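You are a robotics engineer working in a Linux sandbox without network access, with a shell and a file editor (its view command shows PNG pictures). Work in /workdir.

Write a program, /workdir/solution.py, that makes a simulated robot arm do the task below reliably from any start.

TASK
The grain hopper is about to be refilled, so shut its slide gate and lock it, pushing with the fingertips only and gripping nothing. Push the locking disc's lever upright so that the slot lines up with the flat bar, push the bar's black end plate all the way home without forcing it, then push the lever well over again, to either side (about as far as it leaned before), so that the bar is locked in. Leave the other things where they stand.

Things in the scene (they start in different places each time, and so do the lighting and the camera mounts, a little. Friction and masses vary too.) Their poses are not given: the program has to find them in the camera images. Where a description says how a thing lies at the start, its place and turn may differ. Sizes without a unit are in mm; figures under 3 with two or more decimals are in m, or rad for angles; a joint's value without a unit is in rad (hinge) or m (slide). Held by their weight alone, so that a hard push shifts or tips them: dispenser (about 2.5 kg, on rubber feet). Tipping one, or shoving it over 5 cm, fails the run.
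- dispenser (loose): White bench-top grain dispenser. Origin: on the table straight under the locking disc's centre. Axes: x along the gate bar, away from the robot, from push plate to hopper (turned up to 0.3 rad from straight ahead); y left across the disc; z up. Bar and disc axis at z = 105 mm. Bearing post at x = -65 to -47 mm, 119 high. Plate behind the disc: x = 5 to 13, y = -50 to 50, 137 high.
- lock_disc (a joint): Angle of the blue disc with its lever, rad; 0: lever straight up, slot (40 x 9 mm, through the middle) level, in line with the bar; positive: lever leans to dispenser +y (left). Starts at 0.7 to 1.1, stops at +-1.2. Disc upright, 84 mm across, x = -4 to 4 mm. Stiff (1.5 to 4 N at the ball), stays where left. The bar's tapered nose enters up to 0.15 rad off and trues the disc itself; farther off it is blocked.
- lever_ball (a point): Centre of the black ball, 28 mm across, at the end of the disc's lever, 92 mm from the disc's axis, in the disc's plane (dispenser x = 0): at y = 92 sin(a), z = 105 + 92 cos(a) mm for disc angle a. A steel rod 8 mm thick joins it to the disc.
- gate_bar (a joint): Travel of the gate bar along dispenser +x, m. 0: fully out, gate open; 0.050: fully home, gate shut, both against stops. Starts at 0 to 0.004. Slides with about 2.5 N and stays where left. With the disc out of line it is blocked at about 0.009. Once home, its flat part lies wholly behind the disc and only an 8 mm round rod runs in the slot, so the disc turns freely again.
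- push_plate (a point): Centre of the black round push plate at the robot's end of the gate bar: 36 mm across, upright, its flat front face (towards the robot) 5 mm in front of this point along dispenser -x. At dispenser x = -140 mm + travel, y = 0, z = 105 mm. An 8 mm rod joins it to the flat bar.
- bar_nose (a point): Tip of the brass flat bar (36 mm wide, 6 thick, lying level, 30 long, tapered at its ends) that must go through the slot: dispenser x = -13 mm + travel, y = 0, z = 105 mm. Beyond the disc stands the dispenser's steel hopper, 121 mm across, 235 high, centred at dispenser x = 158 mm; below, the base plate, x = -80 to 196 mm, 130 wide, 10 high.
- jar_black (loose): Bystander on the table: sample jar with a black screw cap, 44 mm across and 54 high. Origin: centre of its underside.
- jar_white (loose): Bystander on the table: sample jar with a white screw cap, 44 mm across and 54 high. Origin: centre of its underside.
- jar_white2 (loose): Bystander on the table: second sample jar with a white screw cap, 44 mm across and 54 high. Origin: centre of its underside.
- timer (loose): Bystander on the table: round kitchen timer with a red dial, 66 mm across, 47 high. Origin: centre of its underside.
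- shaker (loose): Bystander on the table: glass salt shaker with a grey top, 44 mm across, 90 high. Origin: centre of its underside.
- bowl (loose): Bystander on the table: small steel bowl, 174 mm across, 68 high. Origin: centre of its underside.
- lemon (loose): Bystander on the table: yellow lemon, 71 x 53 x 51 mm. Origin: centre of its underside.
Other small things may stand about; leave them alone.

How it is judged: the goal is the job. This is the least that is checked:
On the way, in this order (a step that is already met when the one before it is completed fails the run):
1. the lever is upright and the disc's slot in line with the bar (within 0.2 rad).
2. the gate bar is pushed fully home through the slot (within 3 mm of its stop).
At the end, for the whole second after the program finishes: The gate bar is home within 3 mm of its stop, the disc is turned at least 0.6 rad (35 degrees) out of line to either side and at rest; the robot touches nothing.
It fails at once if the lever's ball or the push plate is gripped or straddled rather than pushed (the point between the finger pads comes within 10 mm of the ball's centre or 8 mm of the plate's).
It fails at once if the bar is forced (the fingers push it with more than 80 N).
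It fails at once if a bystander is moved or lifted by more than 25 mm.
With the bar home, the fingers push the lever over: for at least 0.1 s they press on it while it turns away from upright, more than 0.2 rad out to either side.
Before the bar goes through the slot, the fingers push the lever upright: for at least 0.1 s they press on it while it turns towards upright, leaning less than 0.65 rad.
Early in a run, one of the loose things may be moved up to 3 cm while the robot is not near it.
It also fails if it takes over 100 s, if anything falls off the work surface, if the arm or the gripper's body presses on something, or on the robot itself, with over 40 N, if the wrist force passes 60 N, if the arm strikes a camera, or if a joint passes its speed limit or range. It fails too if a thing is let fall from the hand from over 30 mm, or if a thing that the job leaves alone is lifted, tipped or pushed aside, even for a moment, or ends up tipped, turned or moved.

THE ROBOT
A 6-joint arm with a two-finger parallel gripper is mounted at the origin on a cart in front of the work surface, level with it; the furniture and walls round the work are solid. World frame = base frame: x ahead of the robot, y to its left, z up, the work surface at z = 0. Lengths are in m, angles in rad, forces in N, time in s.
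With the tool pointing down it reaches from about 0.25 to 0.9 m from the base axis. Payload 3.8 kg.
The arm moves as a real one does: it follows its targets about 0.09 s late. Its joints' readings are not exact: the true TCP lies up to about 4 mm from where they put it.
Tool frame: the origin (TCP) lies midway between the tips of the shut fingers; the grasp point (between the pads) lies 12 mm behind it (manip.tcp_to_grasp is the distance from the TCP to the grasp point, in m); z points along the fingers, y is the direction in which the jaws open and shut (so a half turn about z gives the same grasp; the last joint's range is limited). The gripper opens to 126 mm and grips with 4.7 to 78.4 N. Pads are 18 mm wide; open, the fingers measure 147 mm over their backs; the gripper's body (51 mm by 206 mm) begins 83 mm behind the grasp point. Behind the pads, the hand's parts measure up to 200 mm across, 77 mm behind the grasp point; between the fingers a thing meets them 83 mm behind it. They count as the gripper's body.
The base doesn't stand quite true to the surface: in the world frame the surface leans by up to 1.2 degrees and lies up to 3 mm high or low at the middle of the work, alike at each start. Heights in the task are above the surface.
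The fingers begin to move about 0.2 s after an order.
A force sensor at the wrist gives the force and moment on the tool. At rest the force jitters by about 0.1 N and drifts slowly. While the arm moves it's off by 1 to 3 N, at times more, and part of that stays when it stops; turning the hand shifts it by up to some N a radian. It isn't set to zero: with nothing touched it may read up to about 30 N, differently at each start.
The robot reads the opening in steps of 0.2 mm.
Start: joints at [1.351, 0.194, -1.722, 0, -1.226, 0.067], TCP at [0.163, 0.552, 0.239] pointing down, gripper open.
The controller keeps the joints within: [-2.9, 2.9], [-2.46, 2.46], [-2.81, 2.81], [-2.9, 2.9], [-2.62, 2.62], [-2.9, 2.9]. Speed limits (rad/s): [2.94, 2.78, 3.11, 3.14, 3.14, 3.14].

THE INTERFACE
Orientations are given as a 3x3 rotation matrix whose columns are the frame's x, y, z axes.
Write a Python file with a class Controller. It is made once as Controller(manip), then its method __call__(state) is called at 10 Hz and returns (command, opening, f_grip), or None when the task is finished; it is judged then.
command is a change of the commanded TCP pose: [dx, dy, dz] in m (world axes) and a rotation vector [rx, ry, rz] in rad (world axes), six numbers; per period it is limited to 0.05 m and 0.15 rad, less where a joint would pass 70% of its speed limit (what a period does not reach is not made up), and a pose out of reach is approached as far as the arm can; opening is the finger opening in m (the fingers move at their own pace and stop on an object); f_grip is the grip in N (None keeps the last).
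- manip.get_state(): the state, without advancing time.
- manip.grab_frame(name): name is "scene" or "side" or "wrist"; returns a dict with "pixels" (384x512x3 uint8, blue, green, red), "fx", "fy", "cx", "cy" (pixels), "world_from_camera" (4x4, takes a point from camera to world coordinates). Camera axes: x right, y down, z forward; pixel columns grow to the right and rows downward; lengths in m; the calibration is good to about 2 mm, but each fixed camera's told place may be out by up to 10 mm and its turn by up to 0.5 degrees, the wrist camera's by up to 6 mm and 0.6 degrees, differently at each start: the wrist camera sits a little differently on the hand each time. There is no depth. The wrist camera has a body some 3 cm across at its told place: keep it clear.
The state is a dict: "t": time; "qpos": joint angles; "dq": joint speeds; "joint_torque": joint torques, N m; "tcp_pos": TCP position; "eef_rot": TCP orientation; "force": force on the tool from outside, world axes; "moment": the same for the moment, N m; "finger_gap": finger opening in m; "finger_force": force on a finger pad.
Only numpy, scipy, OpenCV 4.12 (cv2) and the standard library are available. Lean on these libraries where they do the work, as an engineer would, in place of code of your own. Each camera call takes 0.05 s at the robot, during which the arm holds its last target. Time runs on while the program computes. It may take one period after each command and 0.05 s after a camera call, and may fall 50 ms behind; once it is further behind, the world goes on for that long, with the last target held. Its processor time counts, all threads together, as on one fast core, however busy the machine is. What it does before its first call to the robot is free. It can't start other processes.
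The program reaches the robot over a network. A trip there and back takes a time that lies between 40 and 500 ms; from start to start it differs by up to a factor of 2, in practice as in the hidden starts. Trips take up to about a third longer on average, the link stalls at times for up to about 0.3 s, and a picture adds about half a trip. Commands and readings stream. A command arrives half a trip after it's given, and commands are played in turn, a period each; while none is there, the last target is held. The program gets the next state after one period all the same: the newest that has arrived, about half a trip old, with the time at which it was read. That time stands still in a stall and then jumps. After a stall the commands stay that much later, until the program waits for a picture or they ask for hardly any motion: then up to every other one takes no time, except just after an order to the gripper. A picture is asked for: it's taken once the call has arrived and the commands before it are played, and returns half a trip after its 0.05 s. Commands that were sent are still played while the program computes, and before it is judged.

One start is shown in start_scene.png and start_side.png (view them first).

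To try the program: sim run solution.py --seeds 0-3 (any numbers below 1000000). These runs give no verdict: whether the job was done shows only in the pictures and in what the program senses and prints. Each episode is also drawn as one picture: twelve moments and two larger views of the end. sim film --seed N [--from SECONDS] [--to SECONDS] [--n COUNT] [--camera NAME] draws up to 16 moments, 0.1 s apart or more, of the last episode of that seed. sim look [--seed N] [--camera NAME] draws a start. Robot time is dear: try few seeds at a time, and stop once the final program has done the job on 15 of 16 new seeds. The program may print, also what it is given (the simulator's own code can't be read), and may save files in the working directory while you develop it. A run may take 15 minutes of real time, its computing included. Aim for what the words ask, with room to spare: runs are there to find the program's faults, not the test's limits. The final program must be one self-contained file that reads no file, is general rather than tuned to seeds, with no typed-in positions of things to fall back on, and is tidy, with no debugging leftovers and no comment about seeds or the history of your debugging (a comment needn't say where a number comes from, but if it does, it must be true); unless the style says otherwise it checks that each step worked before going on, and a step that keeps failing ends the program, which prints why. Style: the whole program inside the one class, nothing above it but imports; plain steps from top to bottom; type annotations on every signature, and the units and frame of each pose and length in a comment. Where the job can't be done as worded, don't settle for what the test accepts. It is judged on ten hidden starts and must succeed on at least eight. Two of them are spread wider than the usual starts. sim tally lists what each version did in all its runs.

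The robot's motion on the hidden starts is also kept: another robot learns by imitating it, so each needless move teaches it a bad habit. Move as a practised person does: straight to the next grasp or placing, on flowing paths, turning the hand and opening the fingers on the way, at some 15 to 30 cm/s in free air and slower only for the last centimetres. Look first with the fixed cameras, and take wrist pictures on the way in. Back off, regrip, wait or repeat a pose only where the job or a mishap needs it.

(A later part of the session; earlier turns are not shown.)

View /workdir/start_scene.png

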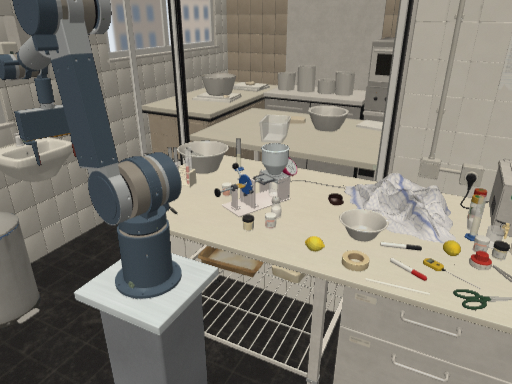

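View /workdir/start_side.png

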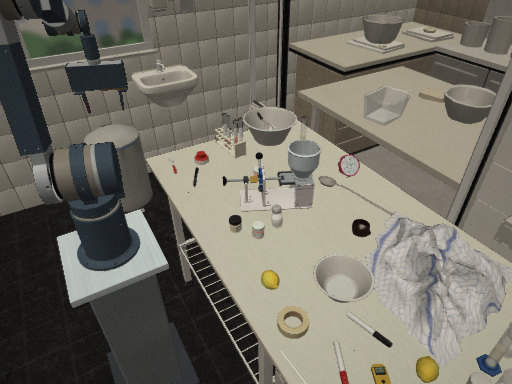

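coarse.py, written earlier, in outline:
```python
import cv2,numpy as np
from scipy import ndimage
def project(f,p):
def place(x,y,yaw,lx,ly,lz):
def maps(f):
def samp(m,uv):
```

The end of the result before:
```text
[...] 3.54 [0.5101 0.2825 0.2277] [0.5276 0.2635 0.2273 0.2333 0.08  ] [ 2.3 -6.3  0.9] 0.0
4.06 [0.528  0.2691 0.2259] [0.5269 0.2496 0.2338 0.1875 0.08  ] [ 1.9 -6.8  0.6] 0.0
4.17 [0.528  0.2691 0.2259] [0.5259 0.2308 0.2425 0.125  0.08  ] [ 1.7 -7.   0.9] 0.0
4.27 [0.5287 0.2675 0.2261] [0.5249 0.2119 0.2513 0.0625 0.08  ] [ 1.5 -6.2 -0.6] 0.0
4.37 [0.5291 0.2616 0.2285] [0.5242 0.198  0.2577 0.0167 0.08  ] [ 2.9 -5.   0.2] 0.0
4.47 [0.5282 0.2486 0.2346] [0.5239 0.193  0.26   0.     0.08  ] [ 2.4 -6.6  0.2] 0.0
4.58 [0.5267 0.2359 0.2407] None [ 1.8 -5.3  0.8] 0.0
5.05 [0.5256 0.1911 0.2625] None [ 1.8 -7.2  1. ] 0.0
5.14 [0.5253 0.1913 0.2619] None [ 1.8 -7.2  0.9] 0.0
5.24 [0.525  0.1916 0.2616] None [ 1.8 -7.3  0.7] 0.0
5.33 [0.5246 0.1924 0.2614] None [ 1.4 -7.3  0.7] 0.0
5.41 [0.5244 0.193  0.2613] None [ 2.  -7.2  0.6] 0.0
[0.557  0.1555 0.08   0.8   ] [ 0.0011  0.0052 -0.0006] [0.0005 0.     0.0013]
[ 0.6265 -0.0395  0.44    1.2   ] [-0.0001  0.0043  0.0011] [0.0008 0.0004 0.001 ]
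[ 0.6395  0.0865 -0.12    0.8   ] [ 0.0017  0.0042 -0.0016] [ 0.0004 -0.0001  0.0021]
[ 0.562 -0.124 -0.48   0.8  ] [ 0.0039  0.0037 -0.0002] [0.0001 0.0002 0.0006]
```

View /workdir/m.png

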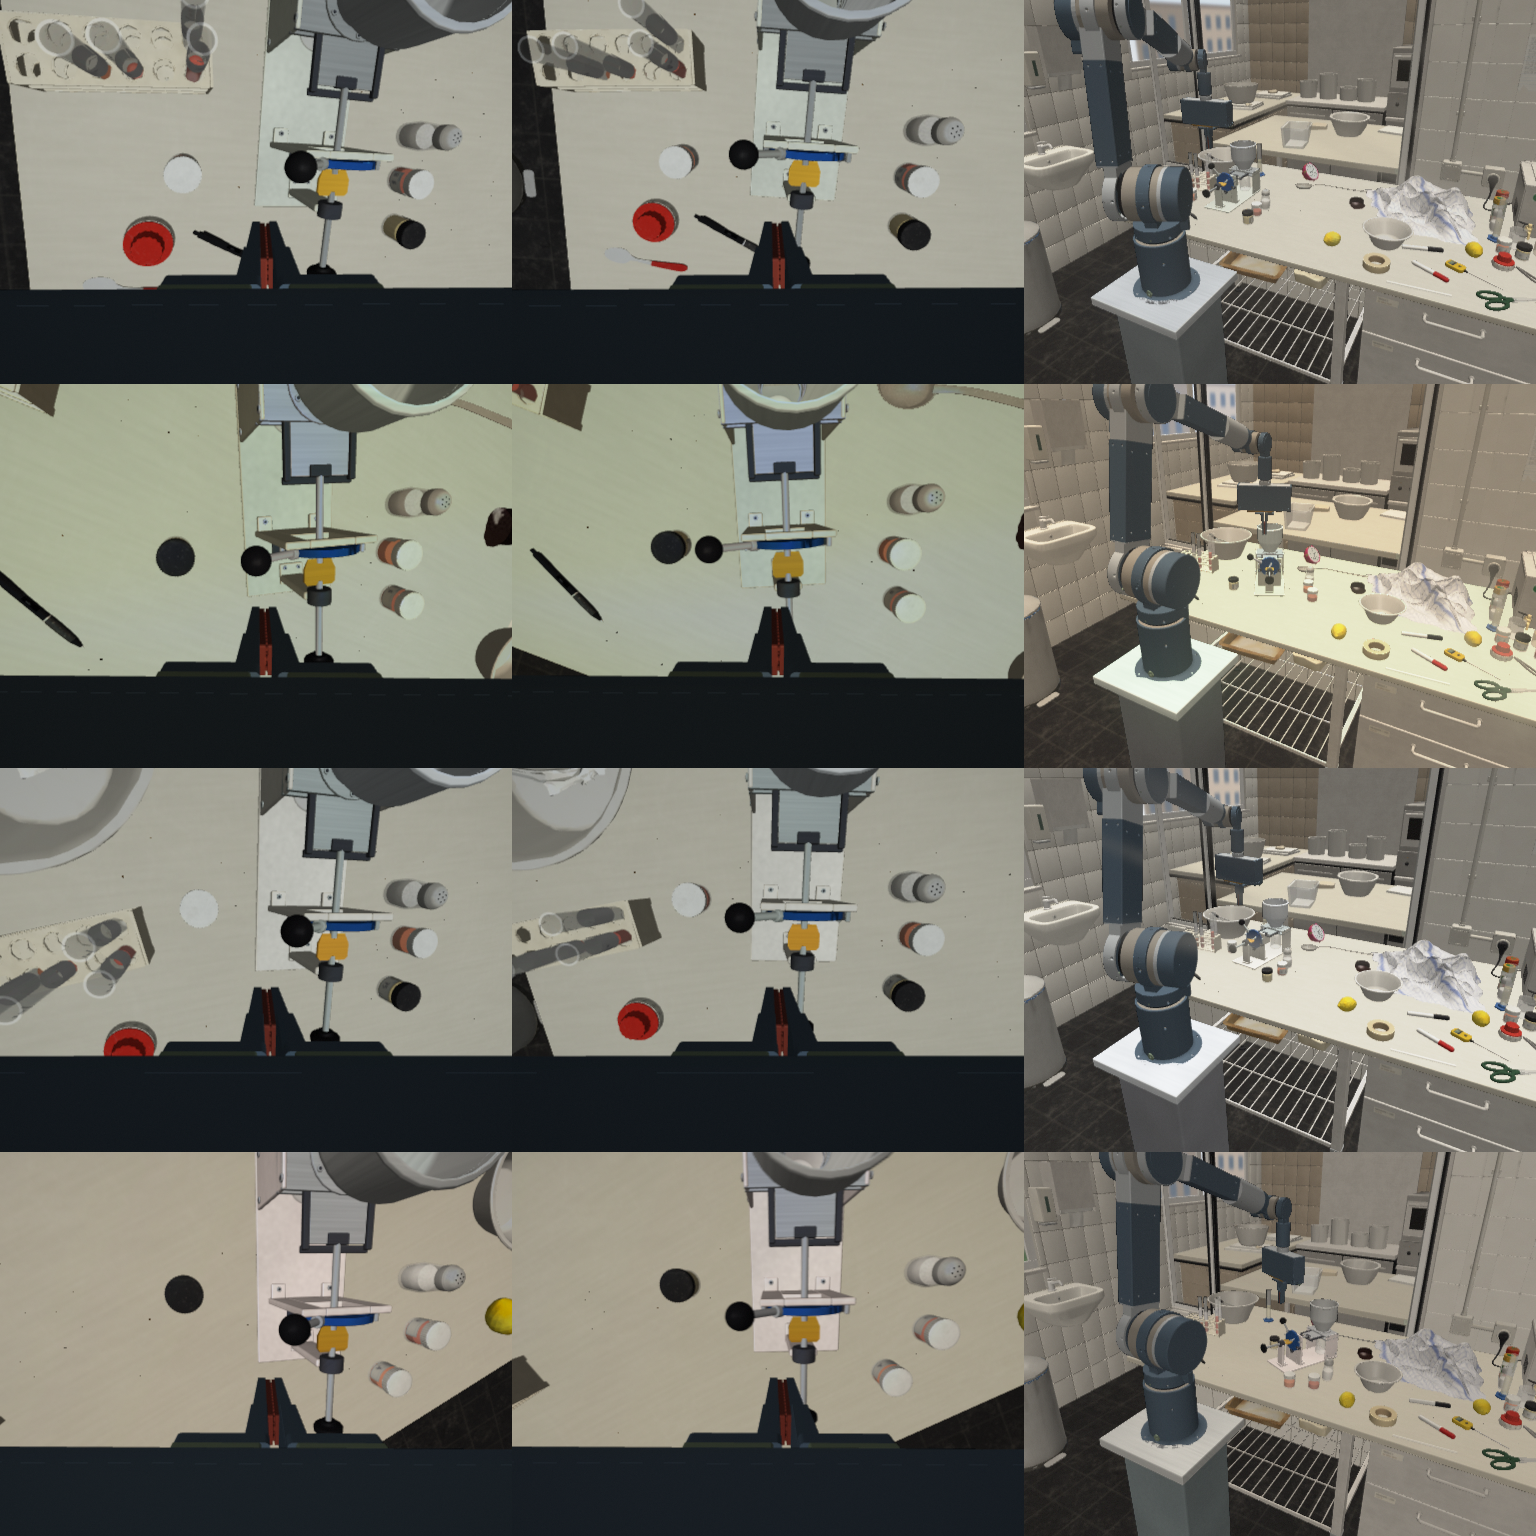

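```bash
cd /workdir; cat > v4.py <<'E'
import pickle,glob,cv2,numpy as np
from coarse import project
np.set_printoptions(precision=4,suppress=True,linewidth=150)
D=[pickle.load(open(f,'rb')) for f in sorted(glob.glob('data/p1_*.pkl'))]
def ray(f,u,v):
    T=f['world_from_camera'];r=T[:3,:3]@[(u-f['cx'])/f['fx'],(v-f['cy'])/f['fy'],1];return T[:3,3],r/np.linalg.norm(r)
def tri(L):
    A=sum(np.eye(3)-np.outer(r,r) for o,r in L);b=sum((np.eye(3)-np.outer(r,r))@o for o,r in L);return np.linalg.solve(A,b)
v=D[0]['v'];print('tube top',tri([ray(v[0],201,40),ray(v[1],631-512,5)]),tri([ray(v[0],102,34),ray(v[1],534-512,49)]))
D=[pickle.load(open(f,'rb')) for f in sorted(glob.glob('data/start_*.pkl'))]
C=[];M=[]
for d in D:
    b,g,r=cv2.split(d['wrist']['pixels'].astype(np.float32))
    red=np.clip(((r-g)/(r+g+10)-.1)/.12,0,1)
    k,l,s,c=cv2.connectedComponentsWithStats((red>.5).astype(np.uint8))
    cc=[]
    for q in([152,262],[385,262]):
        i=1+np.argmin(np.linalg.norm(c[1:]-q,axis=1)+1e3*(s[1:,4]<300));cc+=[*c[i],s[i,4]]
    C.append(cc);M.append(red)
C=np.array(C);print(C.round(1),C.mean(0),C.std(0))
f=D[0]['wrist'];s=D[0]['state'];out=[]
for k,(u,v) in enumerate((C.mean(0)[:2],C.mean(0)[3:5])):
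    m=np.mean([cv2.getRectSubPix(M[i],(80,100),tuple(C[i,3*k:3*k+2])) for i in range(16)],0)
    im=cv2.cvtColor(cv2.resize((m*255).astype(np.uint8),None,fx=8,fy=8),cv2.COLOR_GRAY2BGR)
    sg=(-1,1)[k]
    P=np.array([[x,sg*y,z] for x in(-.009,.009) for y in(.063,.066) for z in(0,-.045)])
    uv=project(f,s['tcp_pos']+P@s['eef_rot'].T)
    h=cv2.convexHull((((uv-[u,v]+[39.5,49.5])+.5)*8).astype(np.int32));cv2.polylines(im,[h],True,(0,0,255));out.append(im)
cv2.imwrite('m.png',np.hstack(out))
E
python3 v4.py
```

View /workdir/m.png

```text
tube top [0.6569 0.312  0.1941] [0.631  0.363  0.2262]
[[ 153.9  261.6 1273.   389.   259.5 1388. ]
 [ 144.   259.1 1361.   380.8  265.   780. ]
 [ 154.3  259.8 1242.   385.6  260.5 1309. ]
 [ 149.8  256.1 1325.   387.5  255.  1395. ]
 [ 154.6  247.7 1127.   382.   246.7 1156. ]
 [ 155.3  243.1 1140.   386.5  243.8 1272. ]
 [ 151.8  258.9 1355.   392.   257.3 1471. ]
 [ 147.7  256.3 1339.   383.8  254.7 1340. ]
 [ 147.3  256.9 1343.   382.6  257.9 1322. ]
 [ 154.9  255.2 1280.   393.4  259.9  957. ]
 [ 147.   257.5 1271.   375.5  255.8 1199. ]
 [ 157.1  259.4 1214.   386.5  259.8 1298. ]
 [ 147.4  254.2 1369.   387.6  253.7 1436. ]
 [ 155.6  256.  1284.   393.4  256.6 1415. ]
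 [ 153.5  259.4 1272.   388.3  260.2 1236. ]
 [ 138.4  256.4 1446.   379.4  258.4 1149. ]] [ 150.7873  256.1006 1290.0625  385.861   256.5569 1257.6875] [  4.9652   4.539   80.8304   4.8705   5.0586 176.4089]
```

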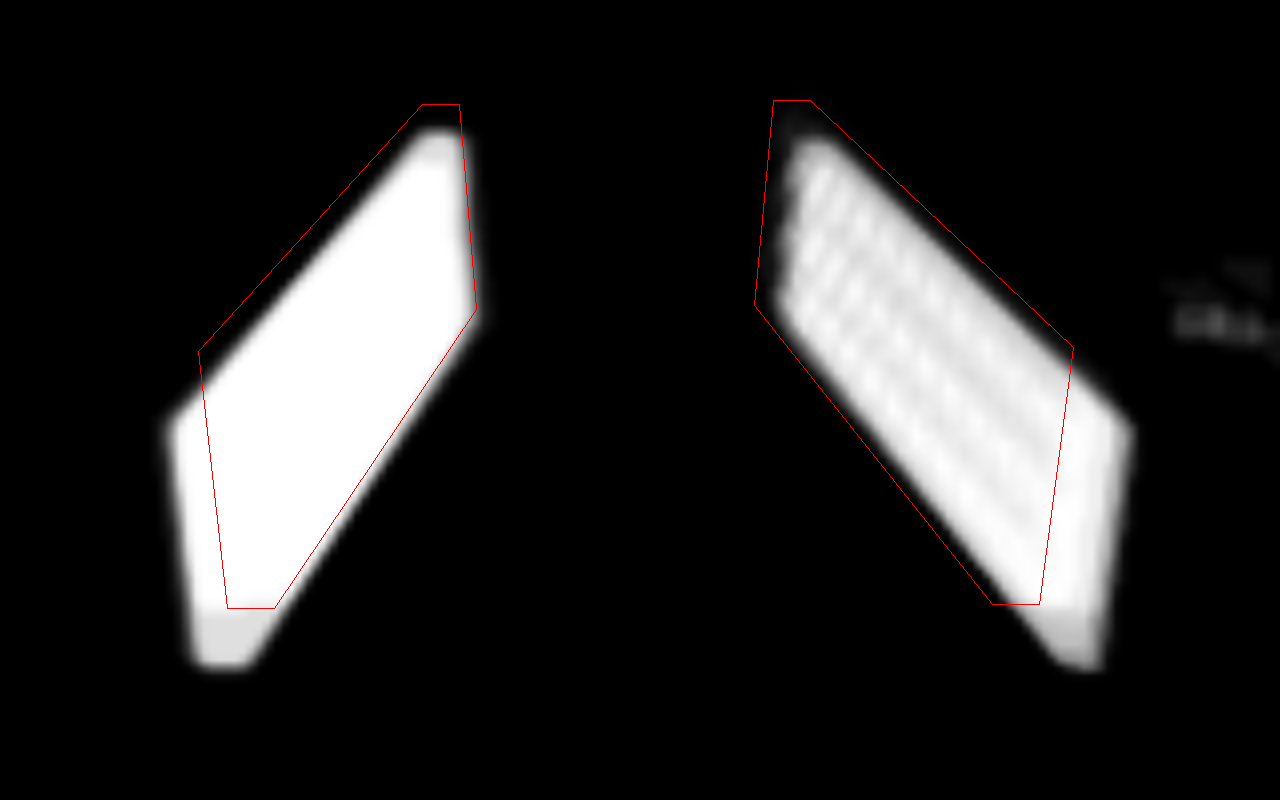

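```bash
cd /workdir; cat > v5.py <<'E'
import pickle,glob,cv2,numpy as np
from coarse import project
D=[pickle.load(open(f,'rb')) for f in sorted(glob.glob('data/p1_*.pkl'))]
def ray(f,u,v):
    T=f['world_from_camera'];r=T[:3,:3]@[(u-f['cx'])/f['fx'],(v-f['cy'])/f['fy'],1];return T[:3,3],r/np.linalg.norm(r)
out=[]
for d in (D[0],D[2]):
  f=d['side'];im=cv2.resize(f['pixels'][95:175,195:275],None,fx=11,fy=11,interpolation=cv2.INTER_CUBIC)
  for uv in((201,40),(102,34),(55,38)):
    o,r=ray(D[0]['v'][0],*uv)
    for z in(.12,.14,.16,.18,.2,.22):
        p=o+r*(z-o[2])/r[2];q=((project(f,p)-[195,95]+.5)*11).astype(int).tolist()
        if z==.16:print(p)
        cv2.circle(im,q,3,(0,0,255),-1);cv2.putText(im,str(z),q,0,.45,(0,255,255))
  out.append(im)
cv2.imwrite('m.png',np.hstack(out))
E
python3 v5.py
```

View /workdir/m.png

```text
[0.65187641 0.31183868 0.16      ]
[0.64633279 0.37786975 0.16      ]
[0.63981034 0.4062088  0.16      ]
[0.65187641 0.31183868 0.16      ]
[0.64633279 0.37786975 0.16      ]
[0.63981034 0.4062088  0.16      ]
```

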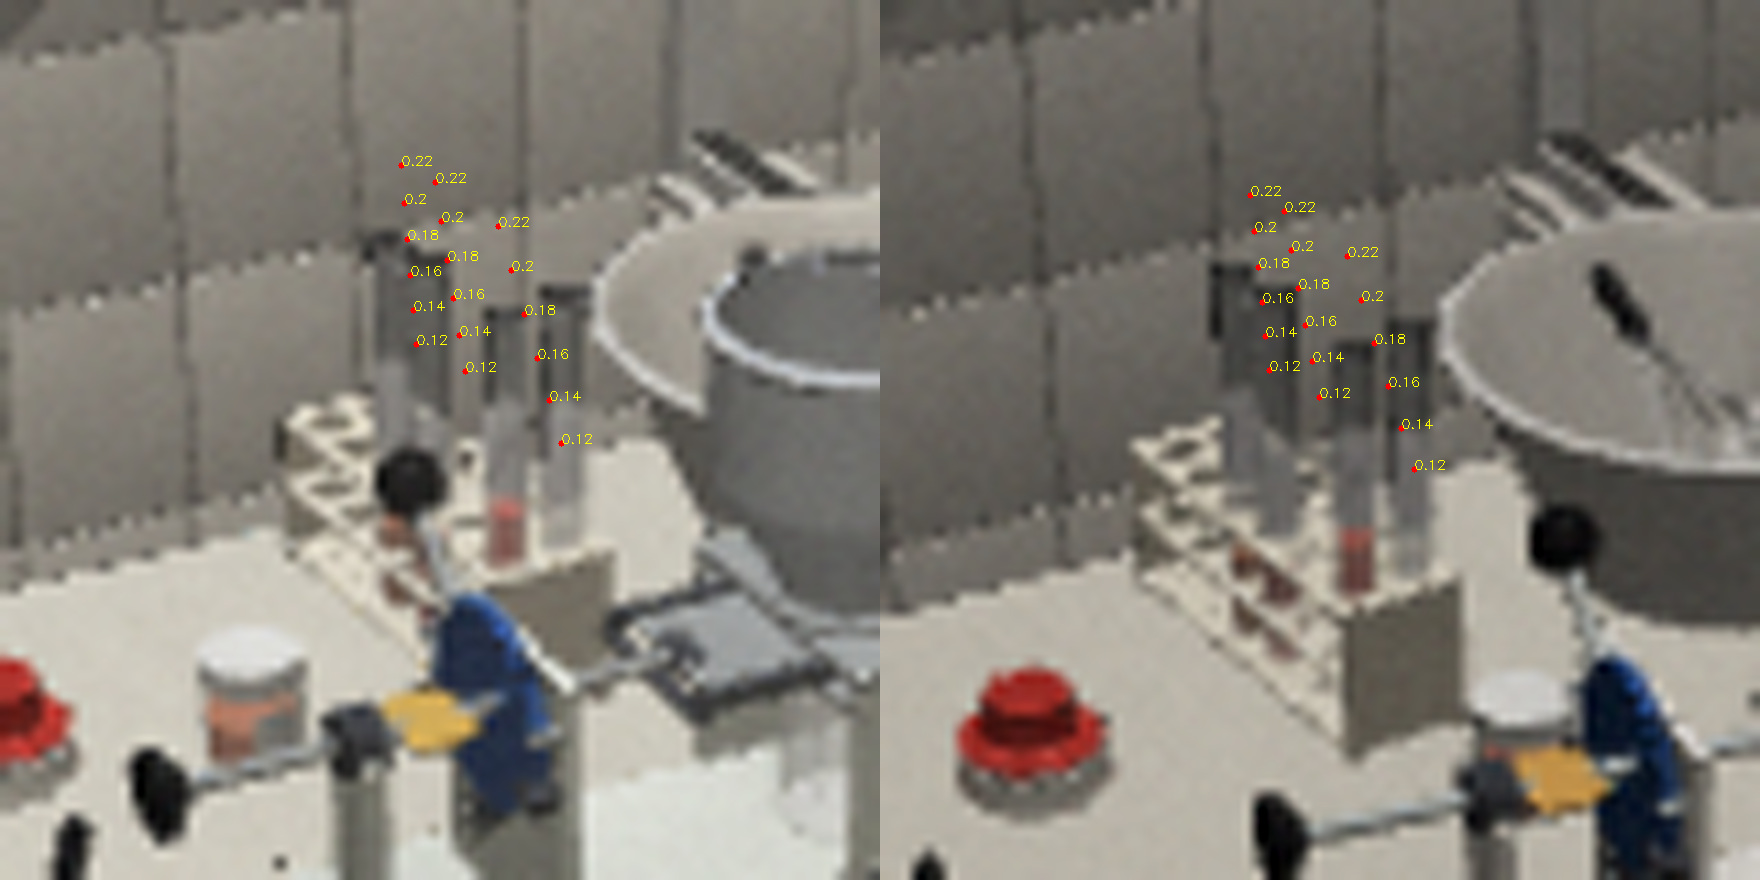

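```bash
cd /workdir; cat > solution.py <<'E'
from itertools import product
from typing import Any, Callable, Generator, Optional

import cv2
import numpy as np
from scipy import ndimage
from scipy.interpolate import BPoly
from scipy.optimize import least_squares
from scipy.spatial.transform import Rotation


class Controller:
    """Shuts the dispenser's slide gate and locks it, pushing with the shut fingers.

    Lengths are in m, angles in rad, forces in N, times in s, image places in px.
    Frames: world (the robot's base), tool (at the TCP) and dispenser (on the table
    under the disc; x along the bar, y left, z up).
    A "stand" is the dispenser's pose in the world frame: [x, y, z, yaw].
    A "pose" is the hand's: [x, y, z, tilt, yaw], with x, y, z the TCP. At tilt 0 and
    yaw 0 the fingers point down and the wrist camera is on the frame's +x side; a
    positive tilt leans the hand's body to the left.
    """

    Command = tuple[np.ndarray, float, float]  # pose change (world), opening, grip
    Steps = Generator[Command, None, Any]
    Leg = tuple[np.ndarray, float]  # poses (dispenser frame), top speed in m/s

    # The dispenser: m, dispenser frame.
    AXIS_Z = 0.105
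    LEVER_LENGTH = 0.092
    BALL_RADIUS = 0.014
    PLATE_X = -0.140  # centre of the push plate at travel 0
    PLATE_RADIUS = 0.018
    PLATE_HALF_THICKNESS = 0.005
    BRASS_X = -0.028  # centre of the flat bar at travel 0
    FULL_TRAVEL = 0.050

    # The shut fingertips: m, tool frame.
    FINGER_SIDE = 0.009  # along x, from the TCP to the side that pushes the plate
    FINGER_BACK = 0.009  # along y, from the TCP to the back that pushes the ball

    # The job.
    UPRIGHT_TOLERANCE = 0.08  # rad
    LOCKED_ANGLE = 0.72  # rad, least lean that counts as well over
    TRIES = 3

    # Motion.
    PERIOD = 0.1  # s
    FREE_SPEED = 0.28  # m/s, in the open
    NEAR_SPEED = 0.18  # m/s, around the dispenser
    PUSH_SPEED = 0.06  # m/s, in contact
    CREEP_SPEED = 0.007  # m/s, onto the bar's stop
    ACCELERATION = 0.6  # m/s^2
    GRIP = 20.0  # N, only holds the empty fingers together
    BLOCKED_FORCE = 18.0  # N, ends any move
    STOP_FORCE = 4.0  # N over the sliding force: the bar is on its stop

    def __init__(self, manip: Any) -> None:
        self.manip = manip
        self.state: dict = {}
        self.target = np.zeros(5)  # commanded pose: m and rad, world frame
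        self.stand = np.zeros(4)  # m and rad, world frame
        self.angle = 0.0  # the lever's lean, rad
        self.travel = 0.0  # the bar's travel along dispenser x, m
        self.mount_error = np.eye(4)  # true wrist camera in its told frame, m
        self.steps = self.do_job()

    def __call__(self, state: dict) -> Optional[Command]:
        self.state = state
        try:
            return next(self.steps, None)
        except RuntimeError as reason:
            print(f"Gave up: {reason}")
            return None

    # ------------------------------------------------------------------ the job

    def do_job(self) -> Steps:
        tool_x = self.state["eef_rot"][:, 0]
        self.target = np.r_[self.state["tcp_pos"], 0.0, np.arctan2(tool_x[1], tool_x[0])]
        self.calibrate_wrist_camera()
        self.find_dispenser()
        yield from self.survey()
        first_lean = self.angle
        yield from self.raise_lever()
        yield from self.shut_gate()
        yield from self.lock_gate(first_lean)
        print(f"Gate shut and locked: bar at {self.travel * 1000:.0f} mm, "
              f"lever at {self.angle:.2f} rad.")

    def survey(self) -> Steps:
        """Moves above the lever's outer side and measures the dispenser from there."""
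        for attempt in range(self.TRIES):
            if attempt:
                self.find_dispenser()
            side = np.copysign(1.0, self.angle)
            view = np.array([-0.05, 0.105 * side, 0.24, 0.12 * side, 0.0])  # dispenser frame
            here = self.local_target()
            above = np.r_[here[:2], max(here[2], view[2]), here[3:]]
            yield from self.move([(self.curve(here, above, view), self.FREE_SPEED)])
            if self.measure(["brass", "plate", "ball"], slack=0.05):
                return
        raise RuntimeError("the wrist camera does not find the dispenser")

    def raise_lever(self) -> Steps:
        for _ in range(self.TRIES):
            side = np.copysign(1.0, self.angle)
            yield from self.push_lever(0.0, side)
            if self.measure(["ball"], slack=0.001) and abs(self.angle) < self.UPRIGHT_TOLERANCE:
                return
            yield from self.back_off([0.0, 0.015 * side, 0.005])
            yield from self.survey()
            if abs(self.angle) < self.UPRIGHT_TOLERANCE:
                return
        raise RuntimeError(f"the lever does not come upright (at {self.angle:.2f} rad)")

    def shut_gate(self) -> Steps:
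        for _ in range(self.TRIES):
            if (yield from self.push_plate()):
                return
            yield from self.back_off([-0.02, 0.0, 0.005])
            yield from self.survey()
            if self.travel > self.FULL_TRAVEL - 0.002:
                return
            if abs(self.angle) > self.UPRIGHT_TOLERANCE:
                yield from self.raise_lever()
        raise RuntimeError(f"the bar does not go home (at {self.travel * 1000:.0f} mm)")

    def lock_gate(self, first_lean: float) -> Steps:
        """Pushes the lever on over, about as far as it first leaned (rad), and lets go."""
        side = np.copysign(1.0, first_lean)
        goal = -side * np.clip(abs(first_lean), 0.85, 1.0)
        for _ in range(self.TRIES):
            yield from self.push_lever(goal, side)
            here = self.local_target()
            clear = here + [0.0, 0.015 * side, 0.015, 0.0, 0.0]
            view = np.array([-0.04, -0.055 * side, 0.24, 0.0, 0.0])  # dispenser frame
            above = np.r_[clear[:2], view[2], clear[3:]]
            yield from self.move([(self.curve(here, clear, above, view), self.NEAR_SPEED)])
            if not self.measure(["ball", "plate"], slack=0.003):
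                yield from self.survey()
            if self.travel < self.FULL_TRAVEL - 0.006:
                yield from self.raise_lever()
                yield from self.shut_gate()
            elif abs(self.angle) > self.LOCKED_ANGLE:
                return
        raise RuntimeError(f"the gate does not lock (lever at {self.angle:.2f} rad)")

    # ------------------------------------------------------------------- pushes

    def push_lever(self, goal: float, side: float) -> Steps:
        """Turns the lever to `goal` (rad) with a finger's back on the ball's `side` (+1: left)."""
        angles = np.linspace(self.angle + 0.08 * side, goal, 40)
        arc = np.array([self.lever_pose(angle, side) for angle in angles])
        beside = arc[0] + [0.0, 0.022 * side, 0.0, 0.0, 0.0]  # dispenser frame, as all below
        here = self.local_target()
        if here[2] < self.AXIS_Z + 0.02:  # at the plate: back off and rise over it first
            way = [here + [-0.025, 0.0, 0.0, 0.0, 0.0], here + [-0.02, 0.02 * side, 0.11, 0.0, 0.0],
                   beside + [-0.03, 0.02 * side, 0.0, 0.0, 0.0]]
        elif side * here[1] < side * arc[0, 1]:  # on the wrong side: cross above the ball
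            way = [np.r_[beside[:2], 0.27, beside[3:]]] * 2
        else:
            way = [beside + [0.0, 0.0, 0.03, 0.0, 0.0]]
        approach = self.curve(here, *way, beside, arc[0])
        if not (yield from self.move([(approach, self.NEAR_SPEED), (arc, self.PUSH_SPEED)])):
            self.angle = goal

    def lever_pose(self, angle: float, side: float) -> np.ndarray:
        """Pose (m and rad, dispenser frame) that touches the ball's `side` at a lever angle."""
        lean = side * angle  # positive while the ball has to be lifted
        # The hand leans with the lever, but little when low, to keep its body high.
        tilt = angle * (0.2 if lean > 0 else 0.5)
        # The tip reaches further past a low ball, so that friction helps to lift it.
        overlap = 0.008 + 0.006 * max(lean, 0.0) ** 2
        across = np.array([0.0, np.cos(tilt), -np.sin(tilt)])
        along = np.array([0.0, np.sin(tilt), np.cos(tilt)])
        tcp = (self.ball_centre(angle) - overlap * along
               + side * (self.BALL_RADIUS + self.FINGER_BACK) * across)
        return np.r_[tcp, tilt, 0.0]

    def push_plate(self) -> Steps:
        """Pushes the bar until its stop is felt; returns whether that was at full travel."""
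        # Pose that touches the plate at travel 0; dispenser frame, as all poses below.
        touch = np.array([self.PLATE_X - self.PLATE_HALF_THICKNESS - self.FINGER_SIDE,
                          0.0, self.AXIS_Z - 0.008, 0.0, 0.0])
        ahead = np.array([1.0, 0.0, 0.0, 0.0, 0.0])
        before = touch + (self.travel - 0.008) * ahead
        nearly = touch + max(self.FULL_TRAVEL - 0.004, self.travel - 0.004) * ahead
        beyond = touch + (self.FULL_TRAVEL + 0.010) * ahead
        here = self.local_target()
        clear = here + [-0.02, np.copysign(0.02, here[1]), 0.0, 0.0, 0.0]
        behind = before - 0.03 * ahead
        approach = self.curve(here, clear, behind + [0.0, 0.0, 0.11, 0.0, 0.0], behind, before)
        sliding: list[float] = []

        def bar_position() -> float:
            """The bar's travel (m) if the fingers are on the plate."""
            return self.to_local(self.state["tcp_pos"])[0] - touch[0]

        def on_stop() -> bool:
            resistance = -self.state["force"][:2] @ [np.cos(self.stand[3]), np.sin(self.stand[3])]
            if bar_position() < self.FULL_TRAVEL - 0.008 or len(sliding) < 3:
                sliding.append(resistance)
                return False
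            if self.to_local(self.state["tcp_pos"])[2] > self.AXIS_Z + 0.01:
                sliding.clear()
                return False
            return resistance > np.median(sliding[-5:]) + self.STOP_FORCE

        stopped = yield from self.move([(approach, self.NEAR_SPEED),
                                        (self.curve(before, nearly), self.PUSH_SPEED),
                                        (self.curve(nearly, beyond), self.CREEP_SPEED)], on_stop)
        home = stopped and abs(bar_position() - self.FULL_TRAVEL) < 0.008
        if home:
            self.travel = self.FULL_TRAVEL
        return home

    def back_off(self, shift: list[float]) -> Steps:
        """Moves the TCP by `shift` (m, dispenser frame), away from what it touches."""
        here = self.local_target()
        leg = (self.curve(here, here + np.r_[shift, 0.0, 0.0]), self.PUSH_SPEED)
        yield from self.move([leg], force_limit=np.inf)

    # ------------------------------------------------------------------- motion

    def move(self, legs: list[Leg], done: Callable[[], bool] = lambda: False,
             force_limit: float = BLOCKED_FORCE) -> Steps:
        """Follows the legs in one motion; returns True if `done` or a force ended it early."""
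        at_rest = self.state["force"]
        for local in self.schedule(legs):
            if done() or np.linalg.norm(self.state["force"] - at_rest) > force_limit:
                return True
            pose = np.r_[self.to_world(local[:3], self.stand), local[3], local[4] + self.stand[3]]
            turn = self.orientation(pose) * self.orientation(self.target).inv()
            change = np.r_[pose[:3] - self.target[:3], turn.as_rotvec()]
            self.target = pose
            yield change, 0.0, self.GRIP
        return False

    def schedule(self, legs: list[Leg]) -> np.ndarray:
        """One pose (dispenser frame) per period, within the speed and acceleration limits."""
        poses = np.vstack([legs[0][0][:1]] + [leg[1:] for leg, _ in legs])
        speed = np.concatenate([[0.0]] + [np.full(len(leg) - 1, top) for leg, top in legs])
        step = np.diff(poses, axis=0) * [1.0, 1.0, 1.0, 0.15, 0.15]  # a radian counts as 0.15 m
        length = np.linalg.norm(step, axis=1) + 1e-9
        bend = np.linalg.norm(np.diff(step / length[:, None], axis=0), axis=1) + 1e-9
        cornering = np.sqrt(self.ACCELERATION * length[1:] / bend)
        speed[:-1] = np.minimum(speed[:-1], speed[1:])
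        speed[1:-1] = np.minimum(speed[1:-1], np.maximum(cornering, 0.04))
        speed[-1] = 0.0
        gain = 2 * self.ACCELERATION * length  # most that speed squared changes over a step
        for i in range(len(length)):
            speed[i + 1] = min(speed[i + 1], np.sqrt(speed[i] ** 2 + gain[i]))
        for i in reversed(range(len(length))):
            speed[i] = min(speed[i], np.sqrt(speed[i + 1] ** 2 + gain[i]))
        times = np.r_[0.0, np.cumsum(2 * length / (speed[:-1] + speed[1:]))]
        ticks = np.linspace(0.0, times[-1], int(np.ceil(times[-1] / self.PERIOD)) + 1)[1:]
        return np.column_stack([np.interp(ticks, times, column) for column in poses.T])

    @staticmethod
    def curve(*poses: np.ndarray) -> np.ndarray:
        """Bezier curve from the first pose to the last, drawn towards those between."""
        return BPoly(np.array(poses)[:, None], [0.0, 1.0])(np.linspace(0.0, 1.0, 100))

    @staticmethod
    def orientation(pose: np.ndarray) -> Rotation:
        return Rotation.from_euler("ZX", [pose[4], np.pi - pose[3]])

    @staticmethod
    def to_world(points: np.ndarray, stand: np.ndarray) -> np.ndarray:
        """Takes points (m) from the dispenser frame to the world frame."""
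        return points @ Rotation.from_euler("z", stand[3]).as_matrix().T + stand[:3]

    def to_local(self, point: np.ndarray) -> np.ndarray:
        """Takes a point (m) from the world frame to the dispenser frame."""
        return Rotation.from_euler("z", -self.stand[3]).apply(point - self.stand[:3])

    def local_target(self) -> np.ndarray:
        """The commanded pose: m and rad, dispenser frame."""
        return np.r_[self.to_local(self.target[:3]), self.target[3], self.target[4] - self.stand[3]]

    # ------------------------------------------------------------ fixed cameras

    def find_dispenser(self) -> None:
        """Sets the stand and the lever's angle roughly, from the two fixed cameras."""
        # Places of the disc's centre within the arm's reach: m, world frame.
        grid = np.stack(np.meshgrid(np.arange(0.35, 0.9, 0.005), np.arange(-0.45, 0.45, 0.005),
                                    [self.AXIS_Z], indexing="ij"), axis=-1)[:, :, 0]
        for _ in range(self.TRIES):
            frames = [self.manip.grab_frame(name) for name in ("scene", "side")]
            colours = [self.colour_maps(frame) for frame in frames]
            evidence = np.zeros(grid.shape[:2])  # blue with brass just in front of it
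            for frame, maps in zip(frames, colours):
                blue = self.sample(cv2.blur(maps["blue"], (5, 9)), frame, grid)
                brass = self.sample(cv2.blur(maps["brass"], (3, 3)), frame,
                                    grid + [self.BRASS_X, 0.0, 0.0])
                evidence += np.sqrt(np.abs(ndimage.maximum_filter(blue, 7)
                                           * ndimage.maximum_filter(brass, 9)))
            evidence = ndimage.gaussian_filter(evidence, 2)
            disc = grid[np.unravel_index(evidence.argmax(), evidence.shape)]
            if evidence.max() > 0.3 and self.search_near(disc, frames, colours):
                return
        raise RuntimeError("the fixed cameras do not find the dispenser")

    def search_near(self, disc: np.ndarray, frames: list[dict], colours: list[dict]) -> bool:
        """Tries stands and lever angles around `disc` (m, world frame) and keeps the best."""
        shifts = np.arange(-0.036, 0.037, 0.004)
        origins = np.array(list(product(disc[0] + shifts, disc[1] + shifts, [0.0])))
        yaws = np.arange(-0.88, 0.89, 0.04)
        angles = np.arange(-1.2, 1.21, 0.1)
        parts = np.array([[-0.004, 0.0, self.AXIS_Z + 0.01],  # the disc's face; dispenser frame
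                          [self.BRASS_X + self.travel, 0.0, self.AXIS_Z],
                          [self.PLATE_X + self.travel, 0.0, self.AXIS_Z],
                          *map(self.ball_centre, angles)])
        turned = np.array([self.to_world(parts, np.r_[0.0, 0.0, 0.0, yaw]) for yaw in yaws])
        points = (origins[:, None, None] + turned).astype(np.float32)  # origin, yaw, part
        scores = []
        for frame, maps in zip(frames, colours):
            level = np.log(frame["pixels"].max(axis=2) + np.float32(10))
            spots = cv2.GaussianBlur(level, (0, 0), 5) - cv2.GaussianBlur(level, (0, 0), 1.5)
            spots = np.clip(spots / 0.6, 0, 1) * (1 - cv2.GaussianBlur(maps["blue"], (0, 0), 1.5))
            blue = self.sample(cv2.GaussianBlur(maps["blue"], (0, 0), 3), frame, points[:, :, :1])
            brass = self.sample(cv2.GaussianBlur(maps["brass"], (0, 0), 1.5), frame, points[:, :, 1:2])
            black = self.sample(spots, frame, points[:, :, 2:])
            scores.append(blue + brass + black[:, :, :1] + black[:, :, 1:])
        # The cameras share yaw and angle; each has its own origin, as its told place is inexact.
        total = sum(score.max(axis=0) for score in scores)
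        yaw, angle = np.unravel_index(total.argmax(), total.shape)
        origin = np.mean([origins[score[:, yaw, angle].argmax()] for score in scores], axis=0)
        self.stand, self.angle = np.r_[origin, yaws[yaw]], angles[angle]
        return total.max() > 3.5  # of 8: four parts in two pictures

    # ------------------------------------------------------------- wrist camera

    def calibrate_wrist_camera(self) -> None:
        """Finds how the camera sits on the hand from where it sees the open fingers' red pads."""
        half_gap = self.state["finger_gap"] / 2
        box = np.array(list(product((-0.0085, 0.0085), (half_gap, half_gap + 0.003),
                                    (-0.0005, -0.0505))))  # a pad's corners: m, tool frame
        pads = [(box * [1, side, 1]) @ self.state["eef_rot"].T + self.state["tcp_pos"]
                for side in (-1, 1)]  # world frame
        centres = np.mean(pads, axis=1)
        frame = self.manip.grab_frame("wrist")
        red = self.colour_maps(frame)["red"]
        found = [self.match(red, frame, pad, 25) for pad in pads]
        if min(score for _, score in found) < 0.3:
            print("The finger pads are not seen: using the wrist camera's told place.")
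            return
        seen = np.array([pixel for pixel, _ in found])
        spread = np.repeat([0.003, 0.004], 3)  # expected shift (m) and turn (rad), camera frame

        def transform(error: np.ndarray) -> np.ndarray:
            matrix = np.eye(4)
            matrix[:3, 3], matrix[:3, :3] = error[:3], Rotation.from_rotvec(error[3:]).as_matrix()
            return matrix

        def residuals(scaled: np.ndarray) -> np.ndarray:
            moved = dict(frame, world_from_camera=frame["world_from_camera"] @ transform(scaled * spread))
            return np.r_[(self.project(moved, centres) - seen).ravel() / 0.7, scaled]

        self.mount_error = transform(least_squares(residuals, np.zeros(6)).x * spread)

    def measure(self, parts: list[str], slack: float) -> bool:
        """Refits stand, angle and travel to the named parts in a new wrist picture.

        `slack` (m) is how far the dispenser may be from where it is believed to stand.
        Returns False, changing nothing, if a part is not seen or the parts do not agree.
        """
        frame = self.manip.grab_frame("wrist")
        frame = dict(frame, world_from_camera=frame["world_from_camera"] @ self.mount_error)
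        maps = self.colour_maps(frame)
        prior = np.r_[self.stand, self.angle, self.travel]
        spread = np.array([slack, slack, min(slack, 0.003), 4 * slack, 0.5, 0.02])
        estimate, seen = prior, {}

        def residuals(scaled: np.ndarray) -> np.ndarray:
            guess = prior + scaled * spread
            misses = [self.project(frame, self.shape(part, guess).mean(axis=0)) - pixel
                      for part, pixel in seen.items()]
            return np.r_[np.ravel(misses) / 0.7, scaled]

        # Each part found narrows the search for the next.
        for part in parts:
            if part == "ball":
                pixel, score = self.find_ball(maps["black"], frame, estimate)
            else:
                colour, reach = ("brass", 60) if part == "brass" else ("black", 25)
                pixel, score = self.match(maps[colour], frame, self.shape(part, estimate), reach)
            if score < 0.3:
                return False
            seen[part] = pixel
            fit = least_squares(residuals, (estimate - prior) / spread, method="lm")
            estimate = prior + fit.x * spread
        if fit.cost > 25:
            return False
        self.stand, self.angle, self.travel = estimate[:4], estimate[4], estimate[5]
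        return True

    def find_ball(self, black: np.ndarray, frame: dict,
                  estimate: np.ndarray) -> tuple[np.ndarray, float]:
        """Looks along the ball's whole arc, favouring the expected angle; returns px and score."""
        found = []
        for angle in np.arange(-1.2, 1.21, 0.15):
            ball = self.shape("ball", np.r_[estimate[:4], angle, estimate[5]])
            pixel, score = self.match(black, frame, ball, 12)
            found.append((pixel, score - 0.2 * abs(angle - estimate[4])))
        return max(found, key=lambda candidate: candidate[1])

    def ball_centre(self, angle: float) -> np.ndarray:
        """The ball's centre at a lever angle: m, dispenser frame."""
        return np.array([0.0, self.LEVER_LENGTH * np.sin(angle),
                         self.AXIS_Z + self.LEVER_LENGTH * np.cos(angle)])

    def shape(self, part: str, estimate: np.ndarray) -> np.ndarray:
        """Points (m, world frame) that span a part, for an estimate [*stand, angle, travel]."""
        turn = np.linspace(0.0, 2 * np.pi, 24, endpoint=False)
        ring = np.column_stack([np.zeros_like(turn), np.cos(turn), np.sin(turn)])
        if part == "ball":
            sphere = np.vstack([ring * np.sin(t) + [np.cos(t), 0.0, 0.0] for t in turn[:13]])
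            local = self.ball_centre(estimate[4]) + self.BALL_RADIUS * sphere
        elif part == "plate":
            local = np.vstack([self.PLATE_RADIUS * ring + [x * self.PLATE_HALF_THICKNESS, 0.0, 0.0]
                               for x in (-1, 1)]) + [self.PLATE_X + estimate[5], 0.0, self.AXIS_Z]
        else:
            corners = np.array([[0.015, 0.010, 0.003], [0.008, 0.018, 0.003]])  # tapered ends
            local = np.vstack([corners * signs for signs in product((-1, 1), repeat=3)])
            local = local + [self.BRASS_X + estimate[5], 0.0, self.AXIS_Z]
        return self.to_world(local, estimate[:4])

    # -------------------------------------------------------------- image tools

    def match(self, colour: np.ndarray, frame: dict, points: np.ndarray,
              reach: int) -> tuple[np.ndarray, float]:
        """Slides the outline of `points` (m, world frame) up to `reach` px over a colour map.

        Returns where their centre is seen (px) and the contrast across the outline (0 to 1).
        """
        centre = self.project(frame, points.mean(axis=0))
        outline = self.project(frame, points) - centre
        half = int(np.abs(outline).max()) + 6
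        if half > 100 or not np.all((centre > 0) & (centre < colour.shape[::-1])):
            return centre, 0.0
        size = 2 * half + 1
        fine = np.zeros((4 * size, 4 * size), np.float32)
        cv2.fillConvexPoly(fine, cv2.convexHull(np.int32(4 * (outline + half + 0.5))), 1.0)
        mask = cv2.resize(fine, (size, size), interpolation=cv2.INTER_AREA)
        rim = cv2.dilate(mask, cv2.getStructuringElement(cv2.MORPH_ELLIPSE, (9, 9))) - mask
        window = cv2.getRectSubPix(colour, (size + 2 * reach,) * 2, tuple(map(float, centre)))
        contrast = cv2.matchTemplate(window, mask / mask.sum() - rim / rim.sum(), cv2.TM_CCORR)
        smooth = cv2.resize(cv2.GaussianBlur(contrast, (0, 0), 1.0), None, fx=4, fy=4,
                            interpolation=cv2.INTER_CUBIC)
        _, score, _, peak = cv2.minMaxLoc(smooth)
        return centre + (np.array(peak) + 0.5) / 4 - 0.5 - reach, score

    @staticmethod
    def colour_maps(frame: dict) -> dict[str, np.ndarray]:
        """How blue, brass, red and black each pixel is (0 to 1), whatever the light's tint."""
        pixels = frame["pixels"].astype(np.float32)
        sparse = pixels[::6, ::6].reshape(-1, 3)
        level = sparse.sum(axis=1)
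        white = np.median(sparse[level >= np.percentile(level, 70)], axis=0)
        b, g, r = cv2.split(pixels * (180 / white))

        def ramp(value: np.ndarray, zero: float, one: float) -> np.ndarray:
            return np.clip((value - zero) / (one - zero), 0, 1)

        cool = (b - r) / (b + r + 20)
        warm = (r - g) / (r + g + 10)
        blue = ramp(cool, 0.13, 0.25)
        return {"blue": blue,
                "brass": ramp(cool, -0.15, -0.27) * ramp(warm, 0.29, 0.2) * ramp(warm, 0.03, 0.07),
                "red": ramp(warm, 0.06, 0.18),
                "black": ramp(np.maximum(np.maximum(b, g), r), 110, 25)}

    @staticmethod
    def project(frame: dict, points: np.ndarray) -> np.ndarray:
        """Image places (px) of points (m, world frame)."""
        camera = frame["world_from_camera"]
        seen = (points - camera[:3, 3]) @ camera[:3, :3]
        return seen[..., :2] / seen[..., 2:] * [frame["fx"], frame["fy"]] + [frame["cx"], frame["cy"]]

    def sample(self, image: np.ndarray, frame: dict, points: np.ndarray) -> np.ndarray:
        """The image's values at points (m, world frame); 0 outside the picture."""
        places = self.project(frame, points).astype(np.float32).reshape(len(points), -1, 2)
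        return cv2.remap(image, places, None, cv2.INTER_LINEAR).reshape(points.shape[:-1])
E
cat > off.py <<'E'
import pickle,glob,cv2,numpy as np,time
from solution import Controller as C
np.set_printoptions(precision=4,suppress=True,linewidth=170)
class M:
    def __init__(s,d): s.d=d
    def grab_frame(s,n): return s.d[n]
class K(C):
    def match(s,*a):
        r=super().match(*a);s.sc.append(round(r[1],2));return r
from scipy.spatial.transform import Rotation as R
E=[]
for fn in sorted(glob.glob('data/start_*.pkl')):
    d=pickle.load(open(fn,'rb'));c=K(M(d));c.state=d['state'];c.sc=[]
    t=time.process_time();c.calibrate_wrist_camera();t1=time.process_time();c.find_dispenser()
    e=np.r_[c.mount_error[:3,3]*1e3,np.degrees(R.from_matrix(c.mount_error[:3,:3]).as_rotvec())];E.append(e)
    print(c.stand,round(c.angle,2),c.sc,e.round(2),round(t1-t,3),round(time.process_time()-t1,3))
print(np.mean(E,0),np.std(E,0))
E
OMP_NUM_THREADS=1 python3 off.py
```

```text
[ 0.587 -0.057  0.    -0.4  ] 1.0 [0.83, 0.84] [-2.41 -3.55  1.4   0.07 -0.01  0.18] 0.054 0.355
[0.545 0.146 0.    0.16 ] 0.9 [0.83, 0.47] [ 3.13 -2.81  0.7   0.05  0.07  0.02] 0.035 0.166
[ 0.697 -0.035  0.     0.08 ] 1.0 [0.84, 0.84] [-1.9  -3.74 -1.23  0.06 -0.08 -0.19] 0.025 0.179
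[ 0.67  -0.059  0.     0.24 ] 0.9 [0.84, 0.85] [-0.94 -0.42  3.26  0.02 -0.    0.09] 0.026 0.196
[ 0.621 -0.05   0.    -0.52 ] 1.0 [0.79, 0.68] [-0.96  2.42 -4.09 -0.06  0.01  0.12] 0.025 0.193
[0.577 0.115 0.    0.   ] 0.9 [0.8, 0.8] [-2.21  4.68 -0.72 -0.08 -0.06 -0.11] 0.035 0.304
[ 0.59  0.06  0.   -0.24] 1.1 [0.83, 0.82] [-2.5  -1.44  4.77  0.04 -0.01  0.21] 0.025 0.129
[0.56  0.157 0.    0.04 ] 0.9 [0.84, 0.85] [ 0.52 -0.66  2.08  0.02  0.04  0.14] 0.022 0.14
[ 0.629 -0.034  0.     0.44 ] 1.2 [0.83, 0.84] [ 0.98 -1.75  1.56  0.04 -0.01 -0.12] 0.023 0.16
[ 0.605 -0.043  0.     0.44 ] 1.1 [0.85, 0.66] [-3.31 -0.54  2.56  0.02 -0.09 -0.07] 0.022 0.141
[ 0.662 -0.103  0.    -0.12 ] 0.9 [0.85, 0.79] [ 2.86 -2.45 -2.99  0.03  0.09  0.16] 0.024 0.144
[ 0.563 -0.123  0.    -0.48 ] 0.9 [0.84, 0.84] [-2.91 -3.79 -2.65  0.06 -0.08 -0.13] 0.022 0.122
[ 0.64   0.083  0.    -0.16 ] 0.8 [0.83, 0.85] [-0.3   0.75  4.76  0.   -0.01  0.  ] 0.023 0.118
[0.668 0.038 0.    0.04 ] 0.8 [0.84, 0.83] [-3.97 -0.83  3.4   0.03 -0.11 -0.1 ] 0.023 0.132
[ 0.57  -0.109  0.    -0.2  ] 1.0 [0.84, 0.77] [-2.09 -2.78  0.87  0.05 -0.03  0.04] 0.024 0.152
[0.607 0.013 0.    0.04 ] 1.0 [0.75, 0.54] [ 4.54 -0.72  5.26  0.03  0.09 -0.02] 0.024 0.164
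[-0.7168 -1.1032  1.1838  0.0228 -0.0127  0.013 ] [2.4187 2.2176 2.7856 0.0386 0.0594 0.1207]
```

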